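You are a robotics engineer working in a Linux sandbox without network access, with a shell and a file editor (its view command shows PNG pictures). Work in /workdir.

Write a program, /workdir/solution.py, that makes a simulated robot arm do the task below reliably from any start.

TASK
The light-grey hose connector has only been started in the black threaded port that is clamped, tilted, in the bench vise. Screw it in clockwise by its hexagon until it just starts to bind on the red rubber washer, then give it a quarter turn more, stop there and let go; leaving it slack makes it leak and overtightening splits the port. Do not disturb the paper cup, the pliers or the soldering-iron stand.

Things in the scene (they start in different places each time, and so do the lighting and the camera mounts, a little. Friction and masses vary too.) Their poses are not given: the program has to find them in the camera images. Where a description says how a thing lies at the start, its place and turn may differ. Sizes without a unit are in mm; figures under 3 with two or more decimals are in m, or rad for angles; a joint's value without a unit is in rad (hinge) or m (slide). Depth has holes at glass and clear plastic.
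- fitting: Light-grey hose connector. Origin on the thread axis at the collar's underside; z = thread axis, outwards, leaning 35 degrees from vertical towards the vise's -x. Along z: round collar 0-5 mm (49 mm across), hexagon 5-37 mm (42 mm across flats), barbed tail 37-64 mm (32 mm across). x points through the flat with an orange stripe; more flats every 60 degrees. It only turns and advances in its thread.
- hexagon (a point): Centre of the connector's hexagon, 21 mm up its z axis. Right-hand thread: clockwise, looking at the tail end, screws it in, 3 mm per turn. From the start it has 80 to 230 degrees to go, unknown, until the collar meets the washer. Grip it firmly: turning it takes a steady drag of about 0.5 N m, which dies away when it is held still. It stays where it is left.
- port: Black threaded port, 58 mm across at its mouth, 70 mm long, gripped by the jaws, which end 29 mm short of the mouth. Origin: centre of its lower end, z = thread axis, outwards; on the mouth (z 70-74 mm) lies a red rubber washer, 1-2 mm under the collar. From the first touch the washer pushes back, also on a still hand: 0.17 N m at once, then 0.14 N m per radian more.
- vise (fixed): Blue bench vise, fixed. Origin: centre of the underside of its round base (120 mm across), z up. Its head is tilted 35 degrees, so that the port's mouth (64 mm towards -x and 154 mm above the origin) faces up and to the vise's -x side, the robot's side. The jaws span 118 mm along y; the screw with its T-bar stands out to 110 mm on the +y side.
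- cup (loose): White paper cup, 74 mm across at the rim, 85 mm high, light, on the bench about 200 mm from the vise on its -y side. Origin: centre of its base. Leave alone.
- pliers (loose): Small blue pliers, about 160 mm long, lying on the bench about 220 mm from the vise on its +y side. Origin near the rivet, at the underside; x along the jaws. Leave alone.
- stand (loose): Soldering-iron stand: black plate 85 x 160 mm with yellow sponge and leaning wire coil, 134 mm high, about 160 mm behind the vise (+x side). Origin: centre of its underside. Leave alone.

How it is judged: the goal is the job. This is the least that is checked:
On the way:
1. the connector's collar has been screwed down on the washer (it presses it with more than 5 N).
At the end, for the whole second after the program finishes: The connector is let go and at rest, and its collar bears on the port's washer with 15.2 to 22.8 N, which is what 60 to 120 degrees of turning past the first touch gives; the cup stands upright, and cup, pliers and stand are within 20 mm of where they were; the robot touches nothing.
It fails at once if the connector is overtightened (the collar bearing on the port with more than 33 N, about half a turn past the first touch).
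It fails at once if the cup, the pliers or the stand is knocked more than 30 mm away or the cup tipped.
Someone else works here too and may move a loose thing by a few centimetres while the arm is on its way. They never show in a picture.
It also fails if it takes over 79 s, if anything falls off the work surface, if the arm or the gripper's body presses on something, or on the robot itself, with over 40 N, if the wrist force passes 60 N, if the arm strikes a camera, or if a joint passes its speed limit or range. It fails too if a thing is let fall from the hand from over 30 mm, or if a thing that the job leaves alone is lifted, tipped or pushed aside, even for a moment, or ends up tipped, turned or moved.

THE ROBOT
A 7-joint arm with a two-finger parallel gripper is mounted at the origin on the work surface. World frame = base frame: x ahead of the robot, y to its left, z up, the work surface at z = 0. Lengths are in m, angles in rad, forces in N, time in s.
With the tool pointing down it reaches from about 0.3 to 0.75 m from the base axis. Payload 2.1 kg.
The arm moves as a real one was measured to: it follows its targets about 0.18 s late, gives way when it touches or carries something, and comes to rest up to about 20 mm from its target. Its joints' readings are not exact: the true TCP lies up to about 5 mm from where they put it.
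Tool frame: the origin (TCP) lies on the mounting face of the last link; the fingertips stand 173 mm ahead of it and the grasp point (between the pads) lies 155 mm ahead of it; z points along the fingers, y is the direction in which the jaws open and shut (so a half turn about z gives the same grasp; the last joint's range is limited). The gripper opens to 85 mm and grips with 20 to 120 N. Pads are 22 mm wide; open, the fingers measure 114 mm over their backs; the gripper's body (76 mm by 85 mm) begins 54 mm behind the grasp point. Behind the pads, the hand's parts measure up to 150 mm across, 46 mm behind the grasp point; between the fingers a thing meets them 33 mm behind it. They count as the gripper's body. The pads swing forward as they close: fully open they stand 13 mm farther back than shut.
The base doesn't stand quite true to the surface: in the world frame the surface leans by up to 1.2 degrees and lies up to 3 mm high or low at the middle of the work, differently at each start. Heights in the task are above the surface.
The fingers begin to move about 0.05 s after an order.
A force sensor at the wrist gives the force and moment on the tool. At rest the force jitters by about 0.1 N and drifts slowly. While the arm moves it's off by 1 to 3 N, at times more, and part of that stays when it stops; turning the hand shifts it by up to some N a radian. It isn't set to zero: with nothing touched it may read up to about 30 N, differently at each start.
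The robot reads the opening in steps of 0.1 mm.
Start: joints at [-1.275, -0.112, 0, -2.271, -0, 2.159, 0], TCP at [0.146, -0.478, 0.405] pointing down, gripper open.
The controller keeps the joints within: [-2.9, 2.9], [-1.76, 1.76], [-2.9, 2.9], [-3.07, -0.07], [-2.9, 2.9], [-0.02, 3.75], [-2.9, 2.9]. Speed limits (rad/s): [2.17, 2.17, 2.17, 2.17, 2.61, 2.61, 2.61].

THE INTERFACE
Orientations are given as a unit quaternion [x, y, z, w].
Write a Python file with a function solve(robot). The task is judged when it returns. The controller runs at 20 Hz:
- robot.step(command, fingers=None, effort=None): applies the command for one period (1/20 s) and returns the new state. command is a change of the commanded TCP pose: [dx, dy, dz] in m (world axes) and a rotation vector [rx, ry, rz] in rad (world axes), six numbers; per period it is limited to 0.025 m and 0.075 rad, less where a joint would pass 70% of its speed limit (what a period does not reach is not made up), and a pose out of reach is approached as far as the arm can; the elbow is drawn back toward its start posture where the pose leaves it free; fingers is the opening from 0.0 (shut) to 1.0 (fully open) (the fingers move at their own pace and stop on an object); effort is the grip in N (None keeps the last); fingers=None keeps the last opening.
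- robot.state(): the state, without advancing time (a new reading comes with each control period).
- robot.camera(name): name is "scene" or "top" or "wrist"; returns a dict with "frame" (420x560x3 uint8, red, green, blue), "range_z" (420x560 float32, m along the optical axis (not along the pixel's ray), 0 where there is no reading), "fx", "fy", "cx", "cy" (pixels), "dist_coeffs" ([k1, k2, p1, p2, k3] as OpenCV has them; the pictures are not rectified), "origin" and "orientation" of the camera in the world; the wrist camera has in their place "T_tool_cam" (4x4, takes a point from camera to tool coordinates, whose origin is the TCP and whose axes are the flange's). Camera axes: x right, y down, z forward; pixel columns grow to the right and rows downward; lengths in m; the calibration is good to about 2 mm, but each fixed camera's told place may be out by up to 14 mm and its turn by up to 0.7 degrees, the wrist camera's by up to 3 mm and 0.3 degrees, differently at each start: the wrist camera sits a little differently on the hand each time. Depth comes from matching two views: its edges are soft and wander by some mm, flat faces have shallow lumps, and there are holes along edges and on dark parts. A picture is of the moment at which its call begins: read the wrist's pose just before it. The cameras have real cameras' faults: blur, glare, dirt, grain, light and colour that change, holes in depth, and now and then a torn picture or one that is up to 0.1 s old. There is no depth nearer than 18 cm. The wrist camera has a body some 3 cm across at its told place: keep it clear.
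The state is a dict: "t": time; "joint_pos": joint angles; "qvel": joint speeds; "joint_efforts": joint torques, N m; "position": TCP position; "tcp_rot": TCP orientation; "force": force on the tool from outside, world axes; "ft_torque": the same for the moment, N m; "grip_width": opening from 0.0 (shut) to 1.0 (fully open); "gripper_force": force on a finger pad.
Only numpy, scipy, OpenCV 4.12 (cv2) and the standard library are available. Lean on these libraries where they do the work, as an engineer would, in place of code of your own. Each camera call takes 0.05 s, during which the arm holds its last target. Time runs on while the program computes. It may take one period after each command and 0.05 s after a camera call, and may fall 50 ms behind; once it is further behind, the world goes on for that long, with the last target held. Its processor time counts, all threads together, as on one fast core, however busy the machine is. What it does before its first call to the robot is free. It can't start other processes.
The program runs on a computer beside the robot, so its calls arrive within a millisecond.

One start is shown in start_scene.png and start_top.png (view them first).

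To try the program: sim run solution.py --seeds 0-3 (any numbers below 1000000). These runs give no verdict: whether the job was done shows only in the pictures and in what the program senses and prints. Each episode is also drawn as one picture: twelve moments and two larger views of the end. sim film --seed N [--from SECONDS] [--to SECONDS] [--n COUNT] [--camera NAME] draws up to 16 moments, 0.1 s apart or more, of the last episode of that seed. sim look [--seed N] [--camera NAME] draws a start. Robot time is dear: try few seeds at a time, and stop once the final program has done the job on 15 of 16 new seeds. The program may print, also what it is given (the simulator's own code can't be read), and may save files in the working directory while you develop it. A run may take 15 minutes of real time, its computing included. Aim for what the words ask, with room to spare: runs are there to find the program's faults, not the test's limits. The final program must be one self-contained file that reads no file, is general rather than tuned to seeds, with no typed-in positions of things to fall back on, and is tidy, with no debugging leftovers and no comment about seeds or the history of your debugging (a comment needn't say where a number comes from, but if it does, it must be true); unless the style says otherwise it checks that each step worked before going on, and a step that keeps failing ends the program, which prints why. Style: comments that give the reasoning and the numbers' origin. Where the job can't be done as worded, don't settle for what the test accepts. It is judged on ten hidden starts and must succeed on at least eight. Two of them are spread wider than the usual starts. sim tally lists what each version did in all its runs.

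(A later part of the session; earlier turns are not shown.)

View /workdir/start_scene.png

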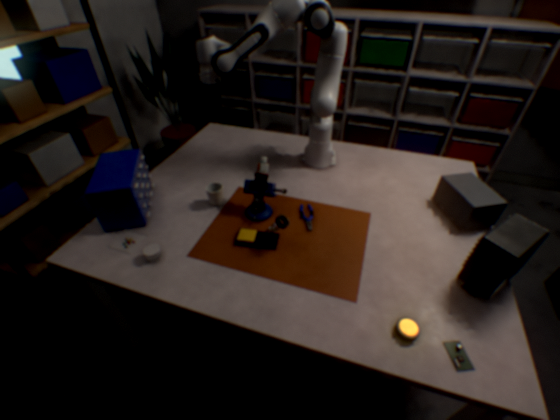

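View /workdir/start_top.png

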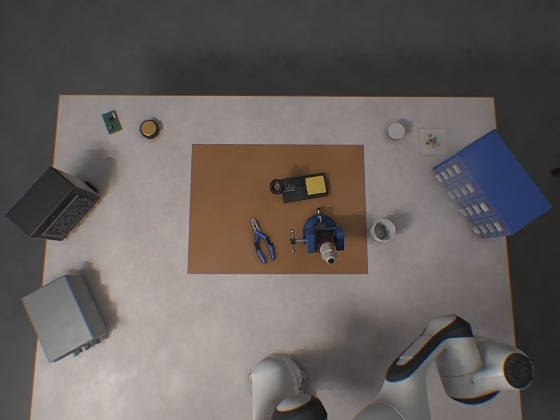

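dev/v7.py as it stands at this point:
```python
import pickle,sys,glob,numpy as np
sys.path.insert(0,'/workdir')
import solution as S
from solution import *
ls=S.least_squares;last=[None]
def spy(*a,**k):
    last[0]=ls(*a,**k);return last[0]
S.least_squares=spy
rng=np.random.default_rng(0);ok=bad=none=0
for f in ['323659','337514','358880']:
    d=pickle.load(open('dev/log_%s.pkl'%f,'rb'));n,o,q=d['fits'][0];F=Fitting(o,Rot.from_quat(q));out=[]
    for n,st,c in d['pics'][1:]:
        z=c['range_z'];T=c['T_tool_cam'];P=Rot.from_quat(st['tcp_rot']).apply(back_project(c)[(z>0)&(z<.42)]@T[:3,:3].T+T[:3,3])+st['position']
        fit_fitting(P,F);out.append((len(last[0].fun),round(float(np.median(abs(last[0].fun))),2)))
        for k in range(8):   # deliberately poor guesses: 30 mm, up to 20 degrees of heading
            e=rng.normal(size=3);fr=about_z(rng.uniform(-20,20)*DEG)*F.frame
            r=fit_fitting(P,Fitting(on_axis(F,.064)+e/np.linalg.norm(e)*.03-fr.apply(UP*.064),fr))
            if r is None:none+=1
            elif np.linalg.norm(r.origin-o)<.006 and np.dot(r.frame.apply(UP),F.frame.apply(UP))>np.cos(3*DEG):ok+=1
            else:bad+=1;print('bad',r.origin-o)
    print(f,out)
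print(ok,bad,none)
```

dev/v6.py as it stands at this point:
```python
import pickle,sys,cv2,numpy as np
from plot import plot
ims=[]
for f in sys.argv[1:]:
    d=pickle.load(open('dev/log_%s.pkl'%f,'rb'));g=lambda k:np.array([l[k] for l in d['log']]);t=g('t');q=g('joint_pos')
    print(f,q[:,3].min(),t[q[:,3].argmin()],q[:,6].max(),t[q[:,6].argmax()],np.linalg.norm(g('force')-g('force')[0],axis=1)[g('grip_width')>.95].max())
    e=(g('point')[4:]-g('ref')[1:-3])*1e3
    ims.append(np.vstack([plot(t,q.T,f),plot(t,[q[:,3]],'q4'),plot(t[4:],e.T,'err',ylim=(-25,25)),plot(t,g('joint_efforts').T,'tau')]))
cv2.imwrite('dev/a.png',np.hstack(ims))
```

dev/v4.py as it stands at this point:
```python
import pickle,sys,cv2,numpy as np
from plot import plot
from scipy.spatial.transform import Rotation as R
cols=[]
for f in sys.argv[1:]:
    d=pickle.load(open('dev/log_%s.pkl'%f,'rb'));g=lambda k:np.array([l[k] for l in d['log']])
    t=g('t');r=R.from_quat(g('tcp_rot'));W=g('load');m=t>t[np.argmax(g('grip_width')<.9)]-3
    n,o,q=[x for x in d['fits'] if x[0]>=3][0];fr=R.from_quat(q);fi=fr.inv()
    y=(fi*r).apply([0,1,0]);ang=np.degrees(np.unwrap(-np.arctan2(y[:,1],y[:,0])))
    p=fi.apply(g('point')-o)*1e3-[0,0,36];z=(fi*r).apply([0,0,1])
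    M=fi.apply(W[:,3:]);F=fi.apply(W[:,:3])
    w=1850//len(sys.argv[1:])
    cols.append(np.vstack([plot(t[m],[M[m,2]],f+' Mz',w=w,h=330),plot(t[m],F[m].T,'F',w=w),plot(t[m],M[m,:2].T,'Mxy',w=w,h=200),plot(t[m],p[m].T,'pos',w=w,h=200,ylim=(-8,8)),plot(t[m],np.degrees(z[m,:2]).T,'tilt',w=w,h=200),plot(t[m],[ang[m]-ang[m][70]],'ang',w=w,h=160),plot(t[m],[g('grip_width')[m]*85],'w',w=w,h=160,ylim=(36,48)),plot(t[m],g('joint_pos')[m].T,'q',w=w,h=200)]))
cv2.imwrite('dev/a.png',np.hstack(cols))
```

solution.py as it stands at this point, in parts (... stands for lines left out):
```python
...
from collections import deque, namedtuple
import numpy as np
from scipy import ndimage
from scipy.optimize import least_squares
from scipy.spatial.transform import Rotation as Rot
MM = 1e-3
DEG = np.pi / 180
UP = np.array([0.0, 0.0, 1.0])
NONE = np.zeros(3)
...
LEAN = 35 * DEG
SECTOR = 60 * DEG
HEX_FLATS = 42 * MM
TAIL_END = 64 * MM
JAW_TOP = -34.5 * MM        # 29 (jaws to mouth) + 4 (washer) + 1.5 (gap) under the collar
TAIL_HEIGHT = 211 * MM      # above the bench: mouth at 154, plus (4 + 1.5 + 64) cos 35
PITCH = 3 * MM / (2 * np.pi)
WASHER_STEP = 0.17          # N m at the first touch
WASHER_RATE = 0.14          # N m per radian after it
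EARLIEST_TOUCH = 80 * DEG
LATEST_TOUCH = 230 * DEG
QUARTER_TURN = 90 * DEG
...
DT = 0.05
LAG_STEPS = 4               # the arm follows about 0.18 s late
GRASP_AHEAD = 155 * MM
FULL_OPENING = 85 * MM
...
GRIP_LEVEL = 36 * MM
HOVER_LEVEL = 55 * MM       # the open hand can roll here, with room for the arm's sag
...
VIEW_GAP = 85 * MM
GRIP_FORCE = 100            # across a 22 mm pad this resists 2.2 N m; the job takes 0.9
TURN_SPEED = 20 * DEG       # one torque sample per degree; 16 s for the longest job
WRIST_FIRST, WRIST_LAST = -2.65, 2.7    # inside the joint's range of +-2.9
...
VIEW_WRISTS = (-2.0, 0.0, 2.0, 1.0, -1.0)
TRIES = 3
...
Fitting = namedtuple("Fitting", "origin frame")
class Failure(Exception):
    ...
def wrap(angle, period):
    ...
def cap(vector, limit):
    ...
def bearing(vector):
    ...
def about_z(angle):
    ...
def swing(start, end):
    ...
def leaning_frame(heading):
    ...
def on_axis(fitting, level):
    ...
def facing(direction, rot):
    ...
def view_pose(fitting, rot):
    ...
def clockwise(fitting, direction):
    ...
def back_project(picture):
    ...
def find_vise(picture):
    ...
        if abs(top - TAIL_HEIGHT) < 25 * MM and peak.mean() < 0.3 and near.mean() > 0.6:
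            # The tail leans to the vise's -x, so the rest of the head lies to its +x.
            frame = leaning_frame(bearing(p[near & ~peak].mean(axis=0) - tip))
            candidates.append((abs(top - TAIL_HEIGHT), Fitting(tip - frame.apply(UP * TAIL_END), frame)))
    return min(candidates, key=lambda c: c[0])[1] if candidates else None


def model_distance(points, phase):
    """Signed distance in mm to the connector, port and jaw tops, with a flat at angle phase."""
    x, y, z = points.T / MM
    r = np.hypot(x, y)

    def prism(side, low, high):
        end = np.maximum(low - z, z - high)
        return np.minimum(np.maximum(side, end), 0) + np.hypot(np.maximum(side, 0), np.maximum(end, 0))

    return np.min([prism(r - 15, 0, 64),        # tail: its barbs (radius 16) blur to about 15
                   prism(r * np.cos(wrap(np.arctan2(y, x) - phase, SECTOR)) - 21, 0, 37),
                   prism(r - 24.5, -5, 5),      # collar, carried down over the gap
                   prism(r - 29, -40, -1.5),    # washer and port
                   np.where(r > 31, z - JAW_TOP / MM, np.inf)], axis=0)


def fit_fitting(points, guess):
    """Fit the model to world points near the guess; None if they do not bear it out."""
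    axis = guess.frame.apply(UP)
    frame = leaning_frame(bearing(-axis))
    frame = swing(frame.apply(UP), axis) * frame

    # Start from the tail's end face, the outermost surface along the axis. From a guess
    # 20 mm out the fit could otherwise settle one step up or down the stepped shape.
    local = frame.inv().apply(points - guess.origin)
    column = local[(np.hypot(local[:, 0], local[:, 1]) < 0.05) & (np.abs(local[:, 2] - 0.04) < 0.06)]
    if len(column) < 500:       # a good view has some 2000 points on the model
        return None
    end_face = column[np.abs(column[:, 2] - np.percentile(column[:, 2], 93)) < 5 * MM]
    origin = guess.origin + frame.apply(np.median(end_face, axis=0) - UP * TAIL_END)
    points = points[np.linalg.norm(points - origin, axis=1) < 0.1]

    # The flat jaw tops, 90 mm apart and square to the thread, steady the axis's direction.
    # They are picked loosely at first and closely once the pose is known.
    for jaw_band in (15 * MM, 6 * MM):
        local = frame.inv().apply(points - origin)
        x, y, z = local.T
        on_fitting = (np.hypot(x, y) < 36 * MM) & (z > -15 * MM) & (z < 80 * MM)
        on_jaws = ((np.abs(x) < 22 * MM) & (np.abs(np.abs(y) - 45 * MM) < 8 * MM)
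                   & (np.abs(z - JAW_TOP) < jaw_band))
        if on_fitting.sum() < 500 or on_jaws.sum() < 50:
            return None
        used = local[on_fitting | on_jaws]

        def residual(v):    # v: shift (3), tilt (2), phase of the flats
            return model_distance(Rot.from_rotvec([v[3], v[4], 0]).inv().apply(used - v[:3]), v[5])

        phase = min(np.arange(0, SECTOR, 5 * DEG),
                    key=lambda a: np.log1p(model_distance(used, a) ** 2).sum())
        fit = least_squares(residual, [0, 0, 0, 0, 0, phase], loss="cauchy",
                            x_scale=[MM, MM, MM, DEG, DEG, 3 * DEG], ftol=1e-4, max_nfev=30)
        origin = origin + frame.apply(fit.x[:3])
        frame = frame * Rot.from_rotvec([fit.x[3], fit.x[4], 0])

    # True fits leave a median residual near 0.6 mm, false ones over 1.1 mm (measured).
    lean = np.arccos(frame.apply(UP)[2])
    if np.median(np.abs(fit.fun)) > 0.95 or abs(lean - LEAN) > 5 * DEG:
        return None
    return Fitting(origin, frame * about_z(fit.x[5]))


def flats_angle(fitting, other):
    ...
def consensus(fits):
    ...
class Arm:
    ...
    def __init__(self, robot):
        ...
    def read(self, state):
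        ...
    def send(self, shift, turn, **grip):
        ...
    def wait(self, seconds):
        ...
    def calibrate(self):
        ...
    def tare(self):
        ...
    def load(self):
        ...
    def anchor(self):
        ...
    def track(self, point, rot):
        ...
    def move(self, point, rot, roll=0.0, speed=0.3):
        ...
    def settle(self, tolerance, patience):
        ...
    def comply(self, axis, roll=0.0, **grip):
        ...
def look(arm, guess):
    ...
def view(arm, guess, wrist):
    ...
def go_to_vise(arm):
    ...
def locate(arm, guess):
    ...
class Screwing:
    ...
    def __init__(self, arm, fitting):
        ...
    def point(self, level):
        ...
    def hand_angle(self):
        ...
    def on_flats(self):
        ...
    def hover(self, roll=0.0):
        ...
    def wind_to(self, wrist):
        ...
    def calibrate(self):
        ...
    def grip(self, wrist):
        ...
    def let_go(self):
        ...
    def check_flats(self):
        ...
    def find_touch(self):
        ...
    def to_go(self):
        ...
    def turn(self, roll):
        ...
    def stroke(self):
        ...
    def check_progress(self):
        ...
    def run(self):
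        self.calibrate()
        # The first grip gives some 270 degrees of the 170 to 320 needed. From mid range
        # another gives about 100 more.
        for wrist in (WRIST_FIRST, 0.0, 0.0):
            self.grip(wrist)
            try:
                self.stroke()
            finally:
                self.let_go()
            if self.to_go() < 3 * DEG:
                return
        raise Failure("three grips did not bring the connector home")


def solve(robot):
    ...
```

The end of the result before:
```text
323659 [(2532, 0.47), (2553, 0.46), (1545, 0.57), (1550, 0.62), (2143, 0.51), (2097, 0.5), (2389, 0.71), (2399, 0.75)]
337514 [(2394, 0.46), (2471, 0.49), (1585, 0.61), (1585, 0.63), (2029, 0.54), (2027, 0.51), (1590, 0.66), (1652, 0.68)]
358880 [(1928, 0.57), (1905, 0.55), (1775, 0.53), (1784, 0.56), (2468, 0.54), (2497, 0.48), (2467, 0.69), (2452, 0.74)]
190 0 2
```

```bash
cd /workdir; python3 - <<'E'
s=open('solution.py').read()
def rep(a,b):
    global s
    assert s.count(a)==1,a
    s=s.replace(a,b)
rep('''def model_distance(points, phase):
    """Signed distance in mm to the connector, port and jaw tops, with a flat at angle phase."""''','''def model_distance(points, phase, jaw_top=JAW_TOP):
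    """Signed distance in mm to the connector, port and jaw tops, with a flat at angle phase."""''')
rep('z - JAW_TOP / MM, np.inf','z - jaw_top / MM, np.inf')
rep('''        def residual(v):    # v: shift (3), tilt (2), phase of the flats
            return model_distance(Rot.from_rotvec([v[3], v[4], 0]).inv().apply(used - v[:3]), v[5])
''','''        def residual(v):
            # Shift (3), tilt (2), the flats' phase, and the jaws' level, which screwing changes.
            return model_distance(Rot.from_rotvec([v[3], v[4], 0]).inv().apply(used - v[:3]), *v[5:])
''')
rep('[0, 0, 0, 0, 0, phase], loss','[0, 0, 0, 0, 0, phase, JAW_TOP], loss')
rep('DEG, DEG, 3 * DEG], ftol','DEG, DEG, 3 * DEG, MM], ftol')
rep('''    # True fits leave a median residual near 0.6 mm, false ones over 1.1 mm (measured).
''','''    # True fits leave a median residual near 0.5 mm (measured); twice that is not believed.
''')
rep('> 0.95 or','> 1.0 or')
open('solution.py','w').write(s)
E
python3 dev/v7.py
```

```text
323659 [(2537, 0.46), (2553, 0.47), (1546, 0.57), (1551, 0.61), (2143, 0.51), (2097, 0.51), (2396, 0.49), (2401, 0.48)]
337514 [(2394, 0.47), (2473, 0.49), (1582, 0.61), (1583, 0.63), (2033, 0.53), (2026, 0.5), (1603, 0.56), (1666, 0.54)]
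358880 [(1927, 0.57), (1908, 0.53), (1769, 0.52), (1782, 0.54), (2465, 0.52), (2496, 0.47), (2473, 0.51), (2458, 0.49)]
188 0 4
```

```bash
cd /workdir; sim run solution.py --seeds 1000-1003 | grep -v drawn; sim run solution.py --seeds 1004-1007
```

```text
seed 1000: ran (46.35 s)
  peaks (forces smoothed over 0.04 s; joint_speed as a share of its limit): {'wrist_N': 11.53, 'joint_speed': 0.54}
  printed:
    Done: the collar touched after 152 degrees and was turned 90 more; the camera agrees within 1.5.
seed 1001: ran (55.2 s)
  peaks (forces smoothed over 0.04 s; joint_speed as a share of its limit): {'wrist_N': 10.08, 'joint_speed': 0.46}
  printed:
    Done: the collar touched after 220 degrees and was turned 90 more; the camera agrees within 2.1.
seed 1002: ran (47.55 s)
  peaks (forces smoothed over 0.04 s; joint_speed as a share of its limit): {'wrist_N': 12.94, 'joint_speed': 0.43}
  printed:
    Done: the collar touched after 181 degrees and was turned 90 more; the camera agrees within 0.5.
seed 1003: ran (44.45 s)
  peaks (forces smoothed over 0.04 s; joint_speed as a share of its limit): {'wrist_N': 8.49, 'joint_speed': 0.43}
  printed:
    Done: the collar touched after 118 degrees and was turned 91 more; the camera agrees within 1.4.
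4 run
seed 1004: ran (44.7 s)
  peaks (forces smoothed over 0.04 s; joint_speed as a share of its limit): {'wrist_N': 13.6, 'joint_speed': 0.56}
  printed:
    Done: the collar touched after 137 degrees and was turned 91 more; the camera agrees within 1.6.
seed 1005: ran (43.35 s)
  peaks (forces smoothed over 0.04 s; joint_speed as a share of its limit): {'wrist_N': 8.89, 'joint_speed': 0.58}
  printed:
    Done: the collar touched after 105 degrees and was turned 90 more; the camera agrees within 0.5.
seed 1006: ran (51.5 s)
  peaks (forces smoothed over 0.04 s; joint_speed as a share of its limit): {'wrist_N': 11.33, 'joint_speed': 0.7}
  printed:
    Done: the collar touched after 111 degrees and was turned 90 more; the camera agrees within 2.8.
seed 1007: ran (44.2 s)
  peaks (forces smoothed over 0.04 s; joint_speed as a share of its limit): {'wrist_N': 17.7, 'joint_speed': 0.47}
  printed:
    Done: the collar touched after 143 degrees and was turned 90 more; the camera agrees within 1.0.
seed 1004 drawn, picture: /workdir/pics/film_57_1004.png
seed 1005 drawn, picture: /workdir/pics/film_57_1005.png
seed 1006 drawn, picture: /workdir/pics/film_57_1006.png
seed 1007 drawn, picture: /workdir/pics/film_57_1007.png
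4 run
```

```bash
cd /workdir; sh dev/mk.sh; sim run dev/logged.py --seeds 1006 | tee dev/o.txt; n=$(grep -o 'log_[0-9]*' dev/o.txt | cut -c5-); python3 dev/v6.py $n; cp dev/a.png dev/c.png; python3 dev/v4.py $n
```

View /workdir/dev/c.png

View /workdir/pics/film_57_1006.png

```text
seed 1006: ran (51.5 s)
  peaks (forces smoothed over 0.04 s; joint_speed as a share of its limit): {'wrist_N': 11.33, 'joint_speed': 0.7}
  printed:
    look 5.8 2 [-0.23 -0.18  0.13 -2.33  0.07  2.45 -1.97] miss 6.0 (array([579.5, -57.5, 179.1]), array([-0.583,  0.046,  0.811]))
    look 9.4 2 [-0.27 -0.23  0.16 -2.4   0.08  2.48  0.01] miss 1.6 (array([577.1, -55.7, 178.7]), array([-0.574,  0.047,  0.818]))
    look 13.1 2 [-0.29 -0.24  0.19 -2.4   0.09  2.47  2.01] miss 3.0 (array([579.5, -53.8, 179.2]), array([-0.581,  0.043,  0.813]))
    grip 26.2 [ 2.76 -0.06 -2.84 -2.59  0.11  3.27 -1.68] 40.2
    stroke 36.2 181.1 drag 0.533 sd 0.0105 end 0.871 [ 1.52 -0.57 -1.73 -2.4  -1.63  2.79  2.76]
    grip 45.0 [ 1.51 -0.56 -1.72 -2.41 -1.62  2.78  0.67] 40.1
    stroke 46.8 200.8 drag 0.533 sd 0.0104 end 0.913 [ 1.51 -0.58 -1.72 -2.41 -1.62  2.77  0.99]
    look 50.1 2 [ 0.99 -0.46 -1.03 -2.36 -0.58  2.35  0.27] miss 3.4 (array([577.9, -55.5, 176.7]), array([-0.579,  0.05 ,  0.814]))
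    Done: the collar touched after 111 degrees and was turned 90 more; the camera agrees within 2.8.
    /workdir/dev/log_327792.pkl [-1.28 -0.61 -2.86 -2.63 -1.63  1.97 -2.09] [ 2.76 -0.01  0.23 -2.14  0.58  3.27  2.79]
seed 1006 drawn, picture: /workdir/pics/film_58_1006.png
1 run
327792 -2.6250629817019586 20.55 2.7895876640108597 37.55 5.340869485902979
```

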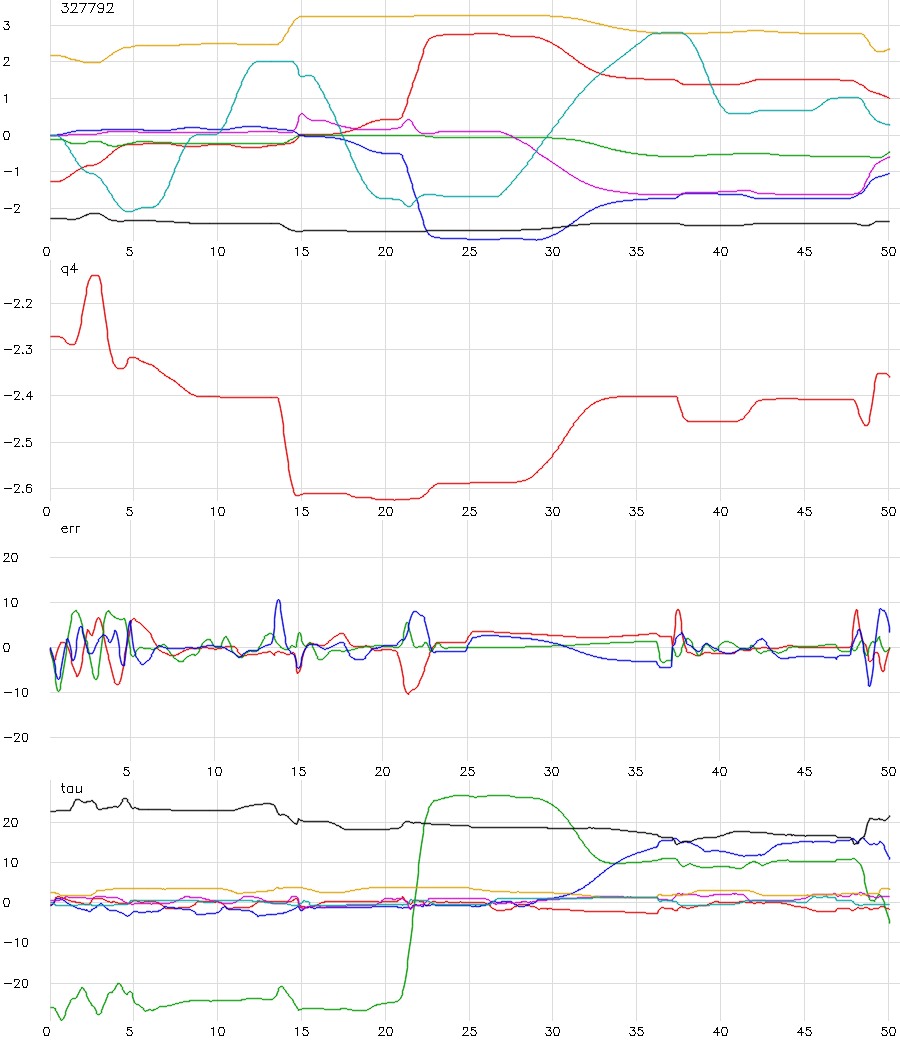

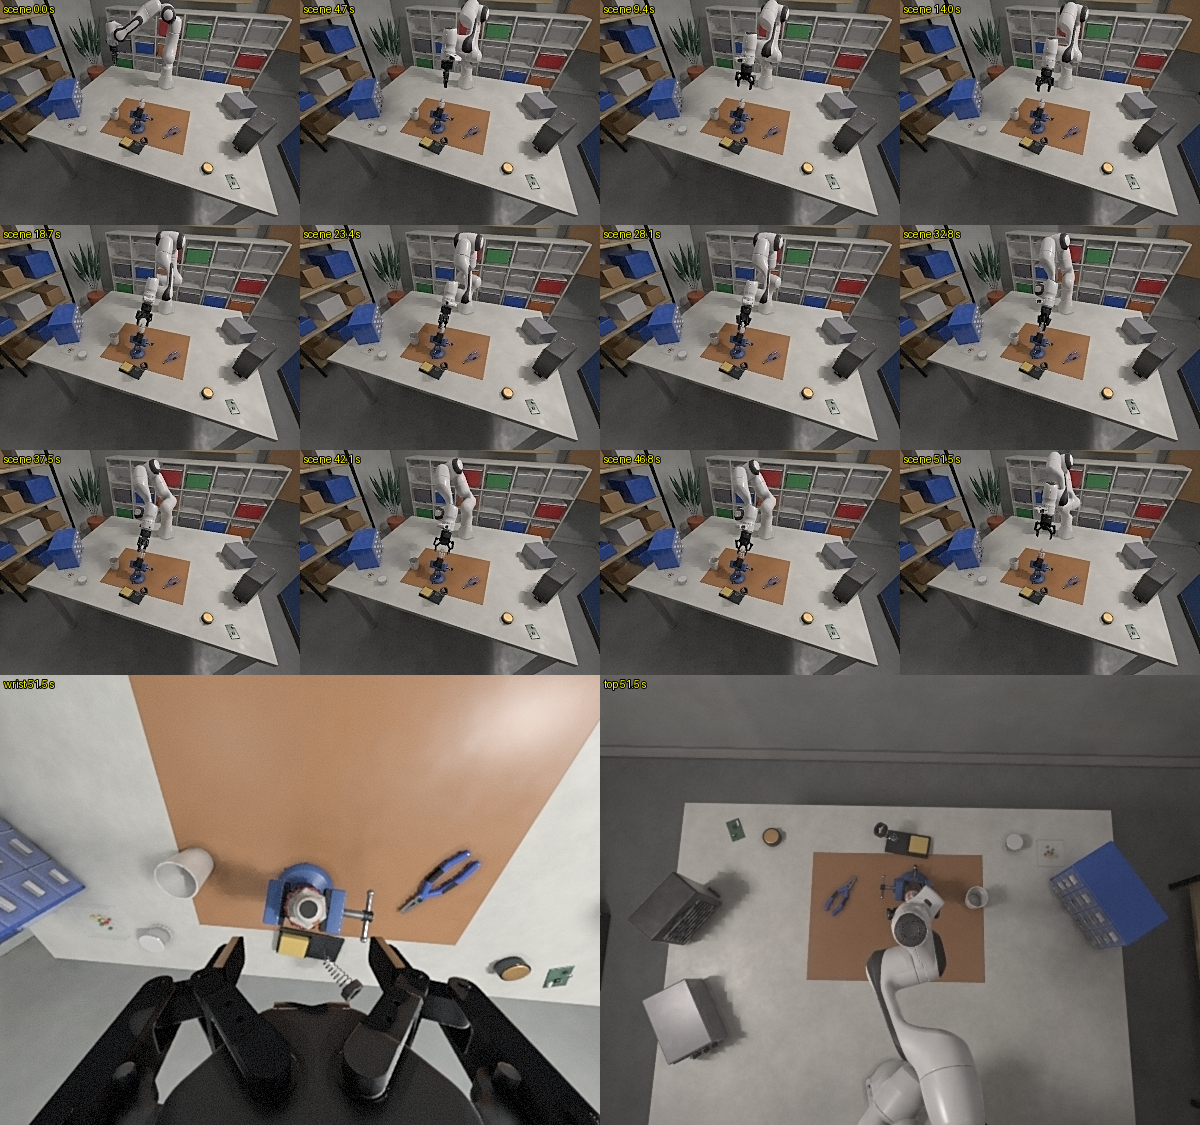

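```bash
cd /workdir; python3 - <<'E'
s=open('solution.py').read()
def rep(a,b):
    global s
    assert s.count(a)==1,a
    s=s.replace(a,b)
a=s.index('        # The first grip gives');b=s.index('            try:\n                self.stroke()')
s=s[:a]+'''        # One grip usually gives some 270 of the 170 to 320 degrees needed. Each grip winds back
        # for the most that can be left, plus up to a sector lost in meeting the flats, plus
        # half as much again, as the other joints may move against the last one.
        for _ in range(TRIES):
            most = LATEST_TOUCH + QUARTER_TURN - self.turned if self.touch is None else self.to_go()
            self.grip(max(WRIST_FIRST, WRIST_LAST - 1.5 * most - SECTOR))
'''+s[b:]
rep('''Each grip winds back
        # for the most that can be left, plus up to a sector lost in meeting the flats, plus
        # half as much again, as the other joints may move against the last one.''','''Each grip winds back
        # by 1.5 times the most that can be left, as the other joints may move against the last
        # one, and by a sector more, which may be lost in meeting the flats.''')
open('solution.py','w').write(s)
E
sh dev/mk.sh; sim run dev/logged.py --seeds 4,22,23,28 | grep -v "look\|drawn"
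```

```text
seed 4: stopped at 27.23 s: the force at the wrist passed 60 N (27.23 s)
  peaks (forces smoothed over 0.04 s; joint_speed as a share of its limit): {'wrist_N': 66.07, 'joint_speed': 0.69}
  printed:
    /workdir/dev/log_344035.pkl [-1.28 -0.35 -1.78 -2.64 -0.    1.97 -2.6 ] [ 1.84 -0.05  0.22 -2.14  0.66  3.22  2.02]
seed 22: ran (45.85 s, 0.05 s of it while the program computed)
  peaks (forces smoothed over 0.04 s; joint_speed as a share of its limit): {'wrist_N': 10.82, 'joint_speed': 0.55}
  printed:
    grip 27.4 [-0.28  0.04  0.15 -2.58  0.34  3.22 -2.79] 39.9
    stroke 40.9 252.0 drag 0.537 sd 0.0116 end 0.918 [-0.15  0.05  0.05 -2.57  0.51  3.24  1.48]
    Done: the collar touched after 162 degrees and was turned 90 more; the camera agrees within 0.5.
    /workdir/dev/log_339013.pkl [-1.28 -0.29 -0.59 -2.63 -0.03  1.97 -2.85] [ 0.46  0.06  0.23 -2.14  0.57  3.24  2.02]
seed 23: ran (45.1 s)
  peaks (forces smoothed over 0.04 s; joint_speed as a share of its limit): {'wrist_N': 10.85, 'joint_speed': 0.56}
  printed:
    grip 27.4 [-0.23 -0.02  0.06 -2.51 -1.22  3.04 -1.65] 39.6
    stroke 39.4 223.0 drag 0.536 sd 0.012 end 0.899 [-0.23 -0.01  0.06 -2.51 -1.34  3.05  2.35]
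    Done: the collar touched after 133 degrees and was turned 90 more; the camera agrees within 3.9.
    /workdir/dev/log_338838.pkl [-1.28 -0.34 -0.21 -2.63 -1.34  1.97 -1.98] [ 0.2  -0.01  0.65 -2.14  0.05  3.09  2.84]
seed 28: ran (60.1 s)
  peaks (forces smoothed over 0.04 s; joint_speed as a share of its limit): {'wrist_N': 11.2, 'joint_speed': 0.46}
  printed:
    grip 27.4 [ 0.24 -0.38  0.16 -2.83 -1.01  2.62 -1.7 ] 39.9
    stroke 42.1 276.8 drag 0.518 sd 0.0101 end 0.816 [-0.34 -0.54  0.81 -2.9  -0.47  2.84  2.75]
    grip 51.5 [ 0.04 -0.41  0.36 -2.85 -0.9   2.69  1.99] 39.8
    stroke 54.1 313.2 drag 0.518 sd 0.0098 end 0.896 [ 0.02 -0.42  0.38 -2.85 -0.89  2.69  2.62]
    Done: the collar touched after 223 degrees and was turned 90 more; the camera agrees within 2.3.
    /workdir/dev/log_338858.pkl [-1.28 -0.71 -0.11 -2.92 -1.03  1.97 -1.95] [ 0.58 -0.11  0.81 -2.13  0.06  2.85  2.78]
4 run
```

```bash
cd /workdir; python3 dev/v6.py 344035 339013; python3 - <<'E'
import pickle,numpy as np
from scipy.spatial.transform import Rotation as R
np.set_printoptions(linewidth=200,suppress=True)
d=pickle.load(open('dev/log_344035.pkl','rb'));n,o,q=d['fits'][0];fi=R.from_quat(q).inv()
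L=[l for l in d['log'] if l['t']>20]
for l in L[:-45:4]+L[-45:]:
    print(round(l['t'],2),l['joint_pos'].round(2),(fi.apply(l['point']-o)*1e3).round(1),np.degrees((fi*R.from_quat(l['tcp_rot'])).apply([0,0,1])[:2]).round(1),fi.apply(l['load'][:3]).round(1),fi.apply(l['load'][3:]).round(2),round(l['grip_width']*85,1))
E
```

View /workdir/dev/a.png

```text
344035 -2.6423054104354535 22.85 2.020193200271315 13.9 4.585944541864423
339013 -2.6258507766032784 20.15 2.0161304141842464 13.0 3.6097024899597048
20.05 [ 0.69 -0.08 -0.63 -2.64  0.23  3.17 -1.35] [-0.4  0.1 55.6] [0.  0.1] [ 0.3 -0.  -0.4] [0.   0.04 0.01] 84.9
20.25 [ 0.69 -0.08 -0.63 -2.64  0.24  3.17 -1.36] [-0.8 -0.3 55.6] [0.  0.1] [0.4 0.2 0.2] [-0.03  0.06 -0.  ] 84.9
20.45 [ 0.69 -0.08 -0.63 -2.64  0.24  3.17 -1.43] [-0.7 -0.1 55.6] [0.  0.1] [ 0.7 -0.2  0.1] [ 0.02  0.09 -0.01] 84.9
20.65 [ 0.71 -0.08 -0.65 -2.64  0.23  3.17 -1.57] [-0.   1.4 55.2] [0.1 0.2] [0.2 0.6 0.4] [-0.09  0.03 -0.01] 84.9
20.85 [ 0.74 -0.08 -0.69 -2.64  0.19  3.17 -1.73] [ 0.2  1.4 54.6] [-0.   0.2] [-0.8 -0.3  0.4] [ 0.04 -0.12 -0.01] 84.9
21.05 [ 0.77 -0.08 -0.73 -2.64  0.13  3.17 -1.91] [-0.4  0.2 54.1] [-0.2  0.1] [-0.9  0.3 -0.6] [-0.04 -0.13 -0.02] 84.9
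21.25 [ 0.79 -0.08 -0.76 -2.64  0.08  3.17 -2.08] [-0.3 -0.5 54.3] [-0.2 -0. ] [-0.1  0.5  0.8] [-0.08 -0.01 -0.  ] 84.9
21.45 [ 0.8  -0.08 -0.77 -2.64  0.06  3.17 -2.21] [ 0.1 -0.7 54.7] [-0.2 -0. ] [ 0.3  0.  -0.1] [-0.    0.04  0.02] 84.9
21.65 [ 0.8  -0.09 -0.77 -2.64  0.06  3.17 -2.27] [ 0.1 -0.4 54.8] [-0.1 -0. ] [0.4 0.2 0.2] [-0.02  0.04  0.01] 84.9
21.85 [ 0.8  -0.09 -0.77 -2.64  0.06  3.17 -2.28] [-0.3 -0.1 54.7] [-0.2  0. ] [0.  0.3 0.4] [-0.06 -0.01  0.  ] 84.9
22.05 [ 0.8  -0.09 -0.77 -2.64  0.08  3.17 -2.29] [-0.3  0.5 54.7] [-0.1  0.1] [0.8 0.3 0. ] [-0.06  0.13 -0.  ] 84.9
22.25 [ 0.8  -0.09 -0.76 -2.64  0.11  3.17 -2.29] [ 0.8  2.2 54.8] [-0.   0.3] [ 0.6  0.6 -0.4] [-0.08  0.07  0.  ] 84.9
22.45 [ 0.79 -0.09 -0.75 -2.64  0.13  3.17 -2.3 ] [ 0.7  2.1 54.9] [0.  0.3] [ 0.3  0.8 -0.5] [-0.12  0.04 -0.  ] 84.9
22.65 [ 0.79 -0.09 -0.75 -2.64  0.17  3.17 -2.33] [-1.3  0.2 54.9] [0.  0.3] [-0.2  0.2 -0.2] [-0.05 -0.02 -0.  ] 84.9
22.85 [ 0.85 -0.09 -0.78 -2.64  0.23  3.17 -2.39] [-2.3  1.9 53.8] [0.2 0.7] [-0.5  0.3 -0. ] [-0.05 -0.08  0.  ] 84.9
23.05 [ 0.99 -0.09 -0.91 -2.64  0.34  3.19 -2.48] [-3.   6.3 51. ] [0.6 1.1] [0.5 0.5 0.5] [-0.08  0.06  0.01] 84.9
23.25 [ 1.25 -0.08 -1.14 -2.63  0.46  3.2  -2.58] [-3.7  8.9 45.1] [0.8 1.5] [0.3 0.6 0.5] [-0.09  0.06  0.01] 84.9
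23.45 [ 1.55 -0.06 -1.43 -2.61  0.48  3.2  -2.6 ] [-2.   7.7 39.2] [0.5 1.2] [ 0.1  0.5 -0.1] [-0.06  0.03  0.01] 84.9
23.65 [ 1.77 -0.06 -1.68 -2.6   0.33  3.21 -2.5 ] [ 0.4  2.5 35.6] [0.3 0.5] [-0.2  0.3 -0.4] [-0.05 -0.04 -0.  ] 84.9
23.85 [ 1.84 -0.06 -1.78 -2.6   0.23  3.22 -2.4 ] [-0.4 -2.3 34.6] [0.1 0. ] [ 0.3 -0.4  0. ] [0.05 0.05 0.01] 84.9
24.05 [ 1.82 -0.06 -1.77 -2.6   0.19  3.22 -2.36] [ 0.7 -2.9 35. ] [ 0.1 -0.1] [ 0.5  0.1 -0.1] [-0.02  0.09 -0.01] 84.9
24.25 [ 1.76 -0.06 -1.7  -2.6   0.18  3.22 -2.35] [ 2.8 -3.6 36.7] [ 0.3 -0.3] [ 0.  -0.2 -0.3] [ 0.01 -0.01 -0.  ] 84.9
24.45 [ 1.71 -0.06 -1.65 -2.6   0.16  3.22 -2.33] [ 4.3 -4.2 37.9] [ 0.4 -0.4] [ 0.1  0.1 -0.1] [-0.03  0.01 -0.  ] 84.9
24.65 [ 1.7  -0.06 -1.65 -2.6   0.14  3.22 -2.31] [ 5.  -3.1 38. ] [ 0.5 -0.4] [ 0.6  0.2 -0.2] [-0.05  0.07 -0.  ] 84.9
24.85 [ 1.7  -0.06 -1.65 -2.61  0.12  3.22 -2.29] [ 3.1 -0.9 37.3] [ 0.2 -0.2] [ 0.4 -0.2  0.2] [ 0.03  0.06 -0.01] 84.9
25.0 [ 1.71 -0.06 -1.66 -2.61  0.11  3.22 -2.28] [ 0.2 -1.4 36.7] [-0.  -0.2] [-0.5 -0.1  0.7] [ 0.   -0.05 -0.  ] 84.9
25.05 [ 1.71 -0.06 -1.67 -2.61  0.1   3.22 -2.28] [-0.5 -1.5 36.5] [-0.1 -0.2] [-0.5 -0.2 -0.6] [ 0.02 -0.06 -0.  ] 84.9
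25.1 [ 1.71 -0.06 -1.67 -2.61  0.1   3.22 -2.28] [-1.  -1.5 36.4] [-0.1 -0.2] [-0.2 -0.4 -0.2] [ 0.04 -0.   -0.  ] 84.9
25.15 [ 1.72 -0.06 -1.68 -2.61  0.09  3.22 -2.27] [-1.3 -1.4 36.2] [-0.1 -0.2] [-0.1 -0.  -0. ] [-0.01 -0.01 -0.  ] 84.9
25.2 [ 1.72 -0.06 -1.68 -2.61  0.09  3.22 -2.27] [-1.4 -1.3 36.1] [-0.2 -0.2] [ 0.  -0.  -0.4] [-0.01  0.01 -0.01] 84.9
25.25 [ 1.72 -0.06 -1.69 -2.61  0.09  3.22 -2.27] [-1.3 -1.1 36.1] [-0.2 -0.2] [-0.4  0.2 -0.3] [-0.04 -0.05 -0.  ] 84.9
25.3 [ 1.72 -0.06 -1.69 -2.61  0.08  3.22 -2.27] [-1.2 -0.9 36. ] [-0.2 -0.2] [-0.3  0.2 -0.3] [-0.05 -0.03 -0.01] 84.9
25.35 [ 1.72 -0.06 -1.69 -2.61  0.08  3.22 -2.26] [-1.1 -0.7 36. ] [-0.2 -0.2] [-0.1  0.  -0.3] [-0.02 -0.01 -0.01] 84.9
25.4 [ 1.73 -0.06 -1.69 -2.61  0.08  3.22 -2.26] [-1.  -0.5 36. ] [-0.2 -0.2] [-0.4  0.1 -0.3] [-0.03 -0.05 -0.  ] 84.9
25.45 [ 1.73 -0.06 -1.69 -2.61  0.08  3.22 -2.26] [-0.9 -0.4 36. ] [-0.2 -0.2] [-0.3  0.3 -0.1] [-0.04 -0.05 -0.01] 84.9
25.5 [ 1.73 -0.06 -1.69 -2.61  0.08  3.22 -2.26] [-0.8 -0.3 36. ] [-0.2 -0.1] [-0.5 -0.2 -0.2] [ 0.02 -0.06 -0.  ] 84.9
25.55 [ 1.73 -0.06 -1.69 -2.61  0.08  3.22 -2.26] [-0.7 -0.2 36. ] [-0.2 -0.1] [-0.3 -0.3 -0.1] [ 0.03 -0.05 -0.01] 84.9
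25.6 [ 1.73 -0.06 -1.69 -2.61  0.07  3.22 -2.26] [-0.6 -0.1 36. ] [-0.2 -0.1] [-0.2 -0.  -0. ] [-0.01 -0.02 -0.01] 84.9
25.65 [ 1.73 -0.06 -1.69 -2.61  0.07  3.22 -2.26] [-0.5 -0.  36. ] [-0.1 -0.1] [-0.3 -0.3 -0.3] [ 0.03 -0.04 -0.01] 84.9
25.7 [ 1.73 -0.06 -1.69 -2.61  0.07  3.22 -2.26] [-0.5  0.  36. ] [-0.1 -0.1] [-0.  -0.2 -0.3] [ 0.03 -0.01  0.  ] 84.9
25.75 [ 1.73 -0.06 -1.69 -2.61  0.07  3.22 -2.26] [-0.4  0.1 36. ] [-0.1 -0.1] [-0.3 -0.1 -0.1] [ 0.01 -0.04 -0.  ] 84.9
25.8 [ 1.73 -0.06 -1.69 -2.61  0.07  3.22 -2.25] [-0.4  0.2 36. ] [-0.1 -0.1] [0.2 0.2 0. ] [-0.03  0.03  0.  ] 84.9
25.85 [ 1.73 -0.06 -1.69 -2.61  0.07  3.22 -2.25] [-0.4  0.2 36. ] [-0.1 -0.1] [ 0.3 -0.   0. ] [0.   0.04 0.  ] 79.5
25.9 [ 1.73 -0.06 -1.69 -2.61  0.07  3.22 -2.25] [-0.3  0.2 36. ] [-0.1 -0.1] [ 0.3 -0.1  0. ] [0.01 0.05 0.  ] 72.9
25.95 [ 1.73 -0.06 -1.69 -2.61  0.07  3.22 -2.25] [-0.3  0.3 36. ] [-0.1 -0.1] [ 0.4 -0.   0.3] [ 0.    0.06 -0.  ] 66.0
26.0 [ 1.73 -0.06 -1.69 -2.61  0.07  3.22 -2.25] [-0.3  0.3 36. ] [-0.1 -0.1] [0.2 0.2 0.4] [-0.02  0.03 -0.  ] 58.7
26.05 [ 1.73 -0.06 -1.69 -2.61  0.07  3.22 -2.25] [-0.2  0.3 36. ] [-0.1 -0.1] [0.3 0.3 0.1] [-0.05  0.05 -0.  ] 52.6
26.1 [ 1.73 -0.06 -1.69 -2.61  0.07  3.22 -2.25] [-0.2  0.4 36. ] [-0.1 -0.1] [0.3 0.2 0.1] [-0.03  0.03  0.  ] 52.1
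26.15 [ 1.73 -0.06 -1.69 -2.61  0.07  3.22 -2.25] [-0.2  0.4 36. ] [-0.1 -0.1] [0.6 0.1 0.1] [-0.01  0.09  0.  ] 51.9
26.2 [ 1.73 -0.06 -1.69 -2.61  0.07  3.22 -2.25] [-0.2  0.4 36. ] [-0.1 -0.1] [0.3 0.2 0. ] [-0.02  0.04  0.  ] 51.1
26.25 [ 1.73 -0.06 -1.69 -2.61  0.07  3.22 -2.25] [-0.1  0.5 36. ] [-0.1 -0.1] [ 0.5  0.2 -0.1] [-0.04  0.08 -0.  ] 50.1
26.3 [ 1.73 -0.06 -1.69 -2.61  0.07  3.22 -2.25] [-0.1  0.5 36. ] [-0.1 -0.1] [ 0.7  0.2 -0.1] [-0.05  0.11 -0.  ] 49.0
26.35 [ 1.73 -0.06 -1.69 -2.61  0.07  3.22 -2.25] [-0.1  0.5 36. ] [-0.1 -0.1] [ 0.4  0.3 -0.1] [-0.03  0.05  0.01] 48.0
26.4 [ 1.73 -0.06 -1.69 -2.61  0.07  3.22 -2.25] [-0.1  0.5 36. ] [-0.1 -0.1] [0.1 0.1 0.1] [0.01 0.02 0.02] 47.0
26.45 [ 1.73 -0.06 -1.69 -2.61  0.07  3.22 -2.25] [-0.1  0.5 36. ] [-0.1 -0.1] [1.2 0.  1. ] [-0.06 -0.09 -0.  ] 46.0
26.5 [ 1.73 -0.06 -1.69 -2.61  0.07  3.22 -2.25] [ 0.3  0.6 36.1] [-0.1 -0.1] [1.4 0.1 1.1] [-0.2  -0.22 -0.01] 45.0
26.55 [ 1.73 -0.06 -1.69 -2.61  0.06  3.22 -2.25] [ 0.8  0.6 36.2] [-0.  -0.2] [ 1.7 -0.3  1.7] [-0.16 -0.26 -0.01] 44.0
26.6 [ 1.73 -0.06 -1.69 -2.61  0.06  3.22 -2.25] [ 1.3  0.6 36.3] [ 0.  -0.2] [ 2.2 -0.3  1.6] [-0.17 -0.24  0.  ] 43.0
26.65 [ 1.73 -0.06 -1.69 -2.61  0.06  3.22 -2.25] [ 1.7  0.7 36.4] [ 0.1 -0.2] [ 2.4 -0.4  2. ] [-0.17 -0.29 -0.  ] 42.0
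26.7 [ 1.73 -0.06 -1.69 -2.61  0.06  3.22 -2.25] [ 1.8  0.6 36.4] [ 0.1 -0.2] [-0.   1.7 11.9] [0.19 0.08 0.06] 41.6
26.75 [ 1.73 -0.06 -1.69 -2.61  0.06  3.22 -2.25] [ 1.8  0.6 36.4] [ 0.1 -0.2] [-0.2  1.8 12.3] [0.15 0.01 0.05] 41.6
26.8 [ 1.73 -0.06 -1.69 -2.61  0.06  3.22 -2.25] [ 1.8  0.6 36.4] [ 0.1 -0.2] [ 0.   1.7 12.2] [0.17 0.03 0.06] 41.6
26.85 [ 1.73 -0.06 -1.69 -2.61  0.06  3.22 -2.25] [ 1.9  0.7 36.4] [ 0.1 -0.2] [-0.6  1.2 10.4] [0.02 0.13 0.06] 41.6
26.9 [ 1.72 -0.06 -1.68 -2.61  0.06  3.22 -2.25] [ 2.   0.6 36.6] [ 0.1 -0.2] [ 0.3  0.6 -0.8] [-0.03  0.    0.05] 41.5
26.95 [ 1.7  -0.06 -1.67 -2.61  0.06  3.22 -2.25] [ 1.9  0.6 36.8] [ 0.1 -0.2] [  3.5  -1.8 -17.7] [-0.35 -0.46  0.08] 41.1
27.0 [ 1.69 -0.06 -1.65 -2.61  0.06  3.22 -2.25] [ 1.8  0.7 37. ] [ 0.1 -0.2] [  8.6  -5.3 -37.1] [-0.79 -1.04  0.07] 40.9
27.05 [ 1.68 -0.06 -1.64 -2.61  0.06  3.22 -2.25] [ 1.8  0.7 37.1] [ 0.1 -0.2] [ 10.8  -6.8 -46.9] [-1.06 -1.49  0.08] 40.6
27.1 [ 1.68 -0.06 -1.64 -2.61  0.06  3.22 -2.25] [ 1.7  0.7 37.1] [ 0.  -0.2] [  9.8  -5.6 -39.2] [-0.93 -1.3   0.07] 40.4
27.15 [ 1.7  -0.06 -1.66 -2.61  0.06  3.22 -2.25] [ 1.7  0.7 36.8] [ 0.  -0.2] [ 4.1 -0.5 -1.9] [-0.28 -0.48  0.09] 40.2
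27.2 [ 1.73 -0.06 -1.69 -2.61  0.06  3.22 -2.25] [ 1.9  0.5 36.4] [ 0.1 -0.2] [-8.7  9.9 58.7] [1.35 1.41 0.08] 40.2
```

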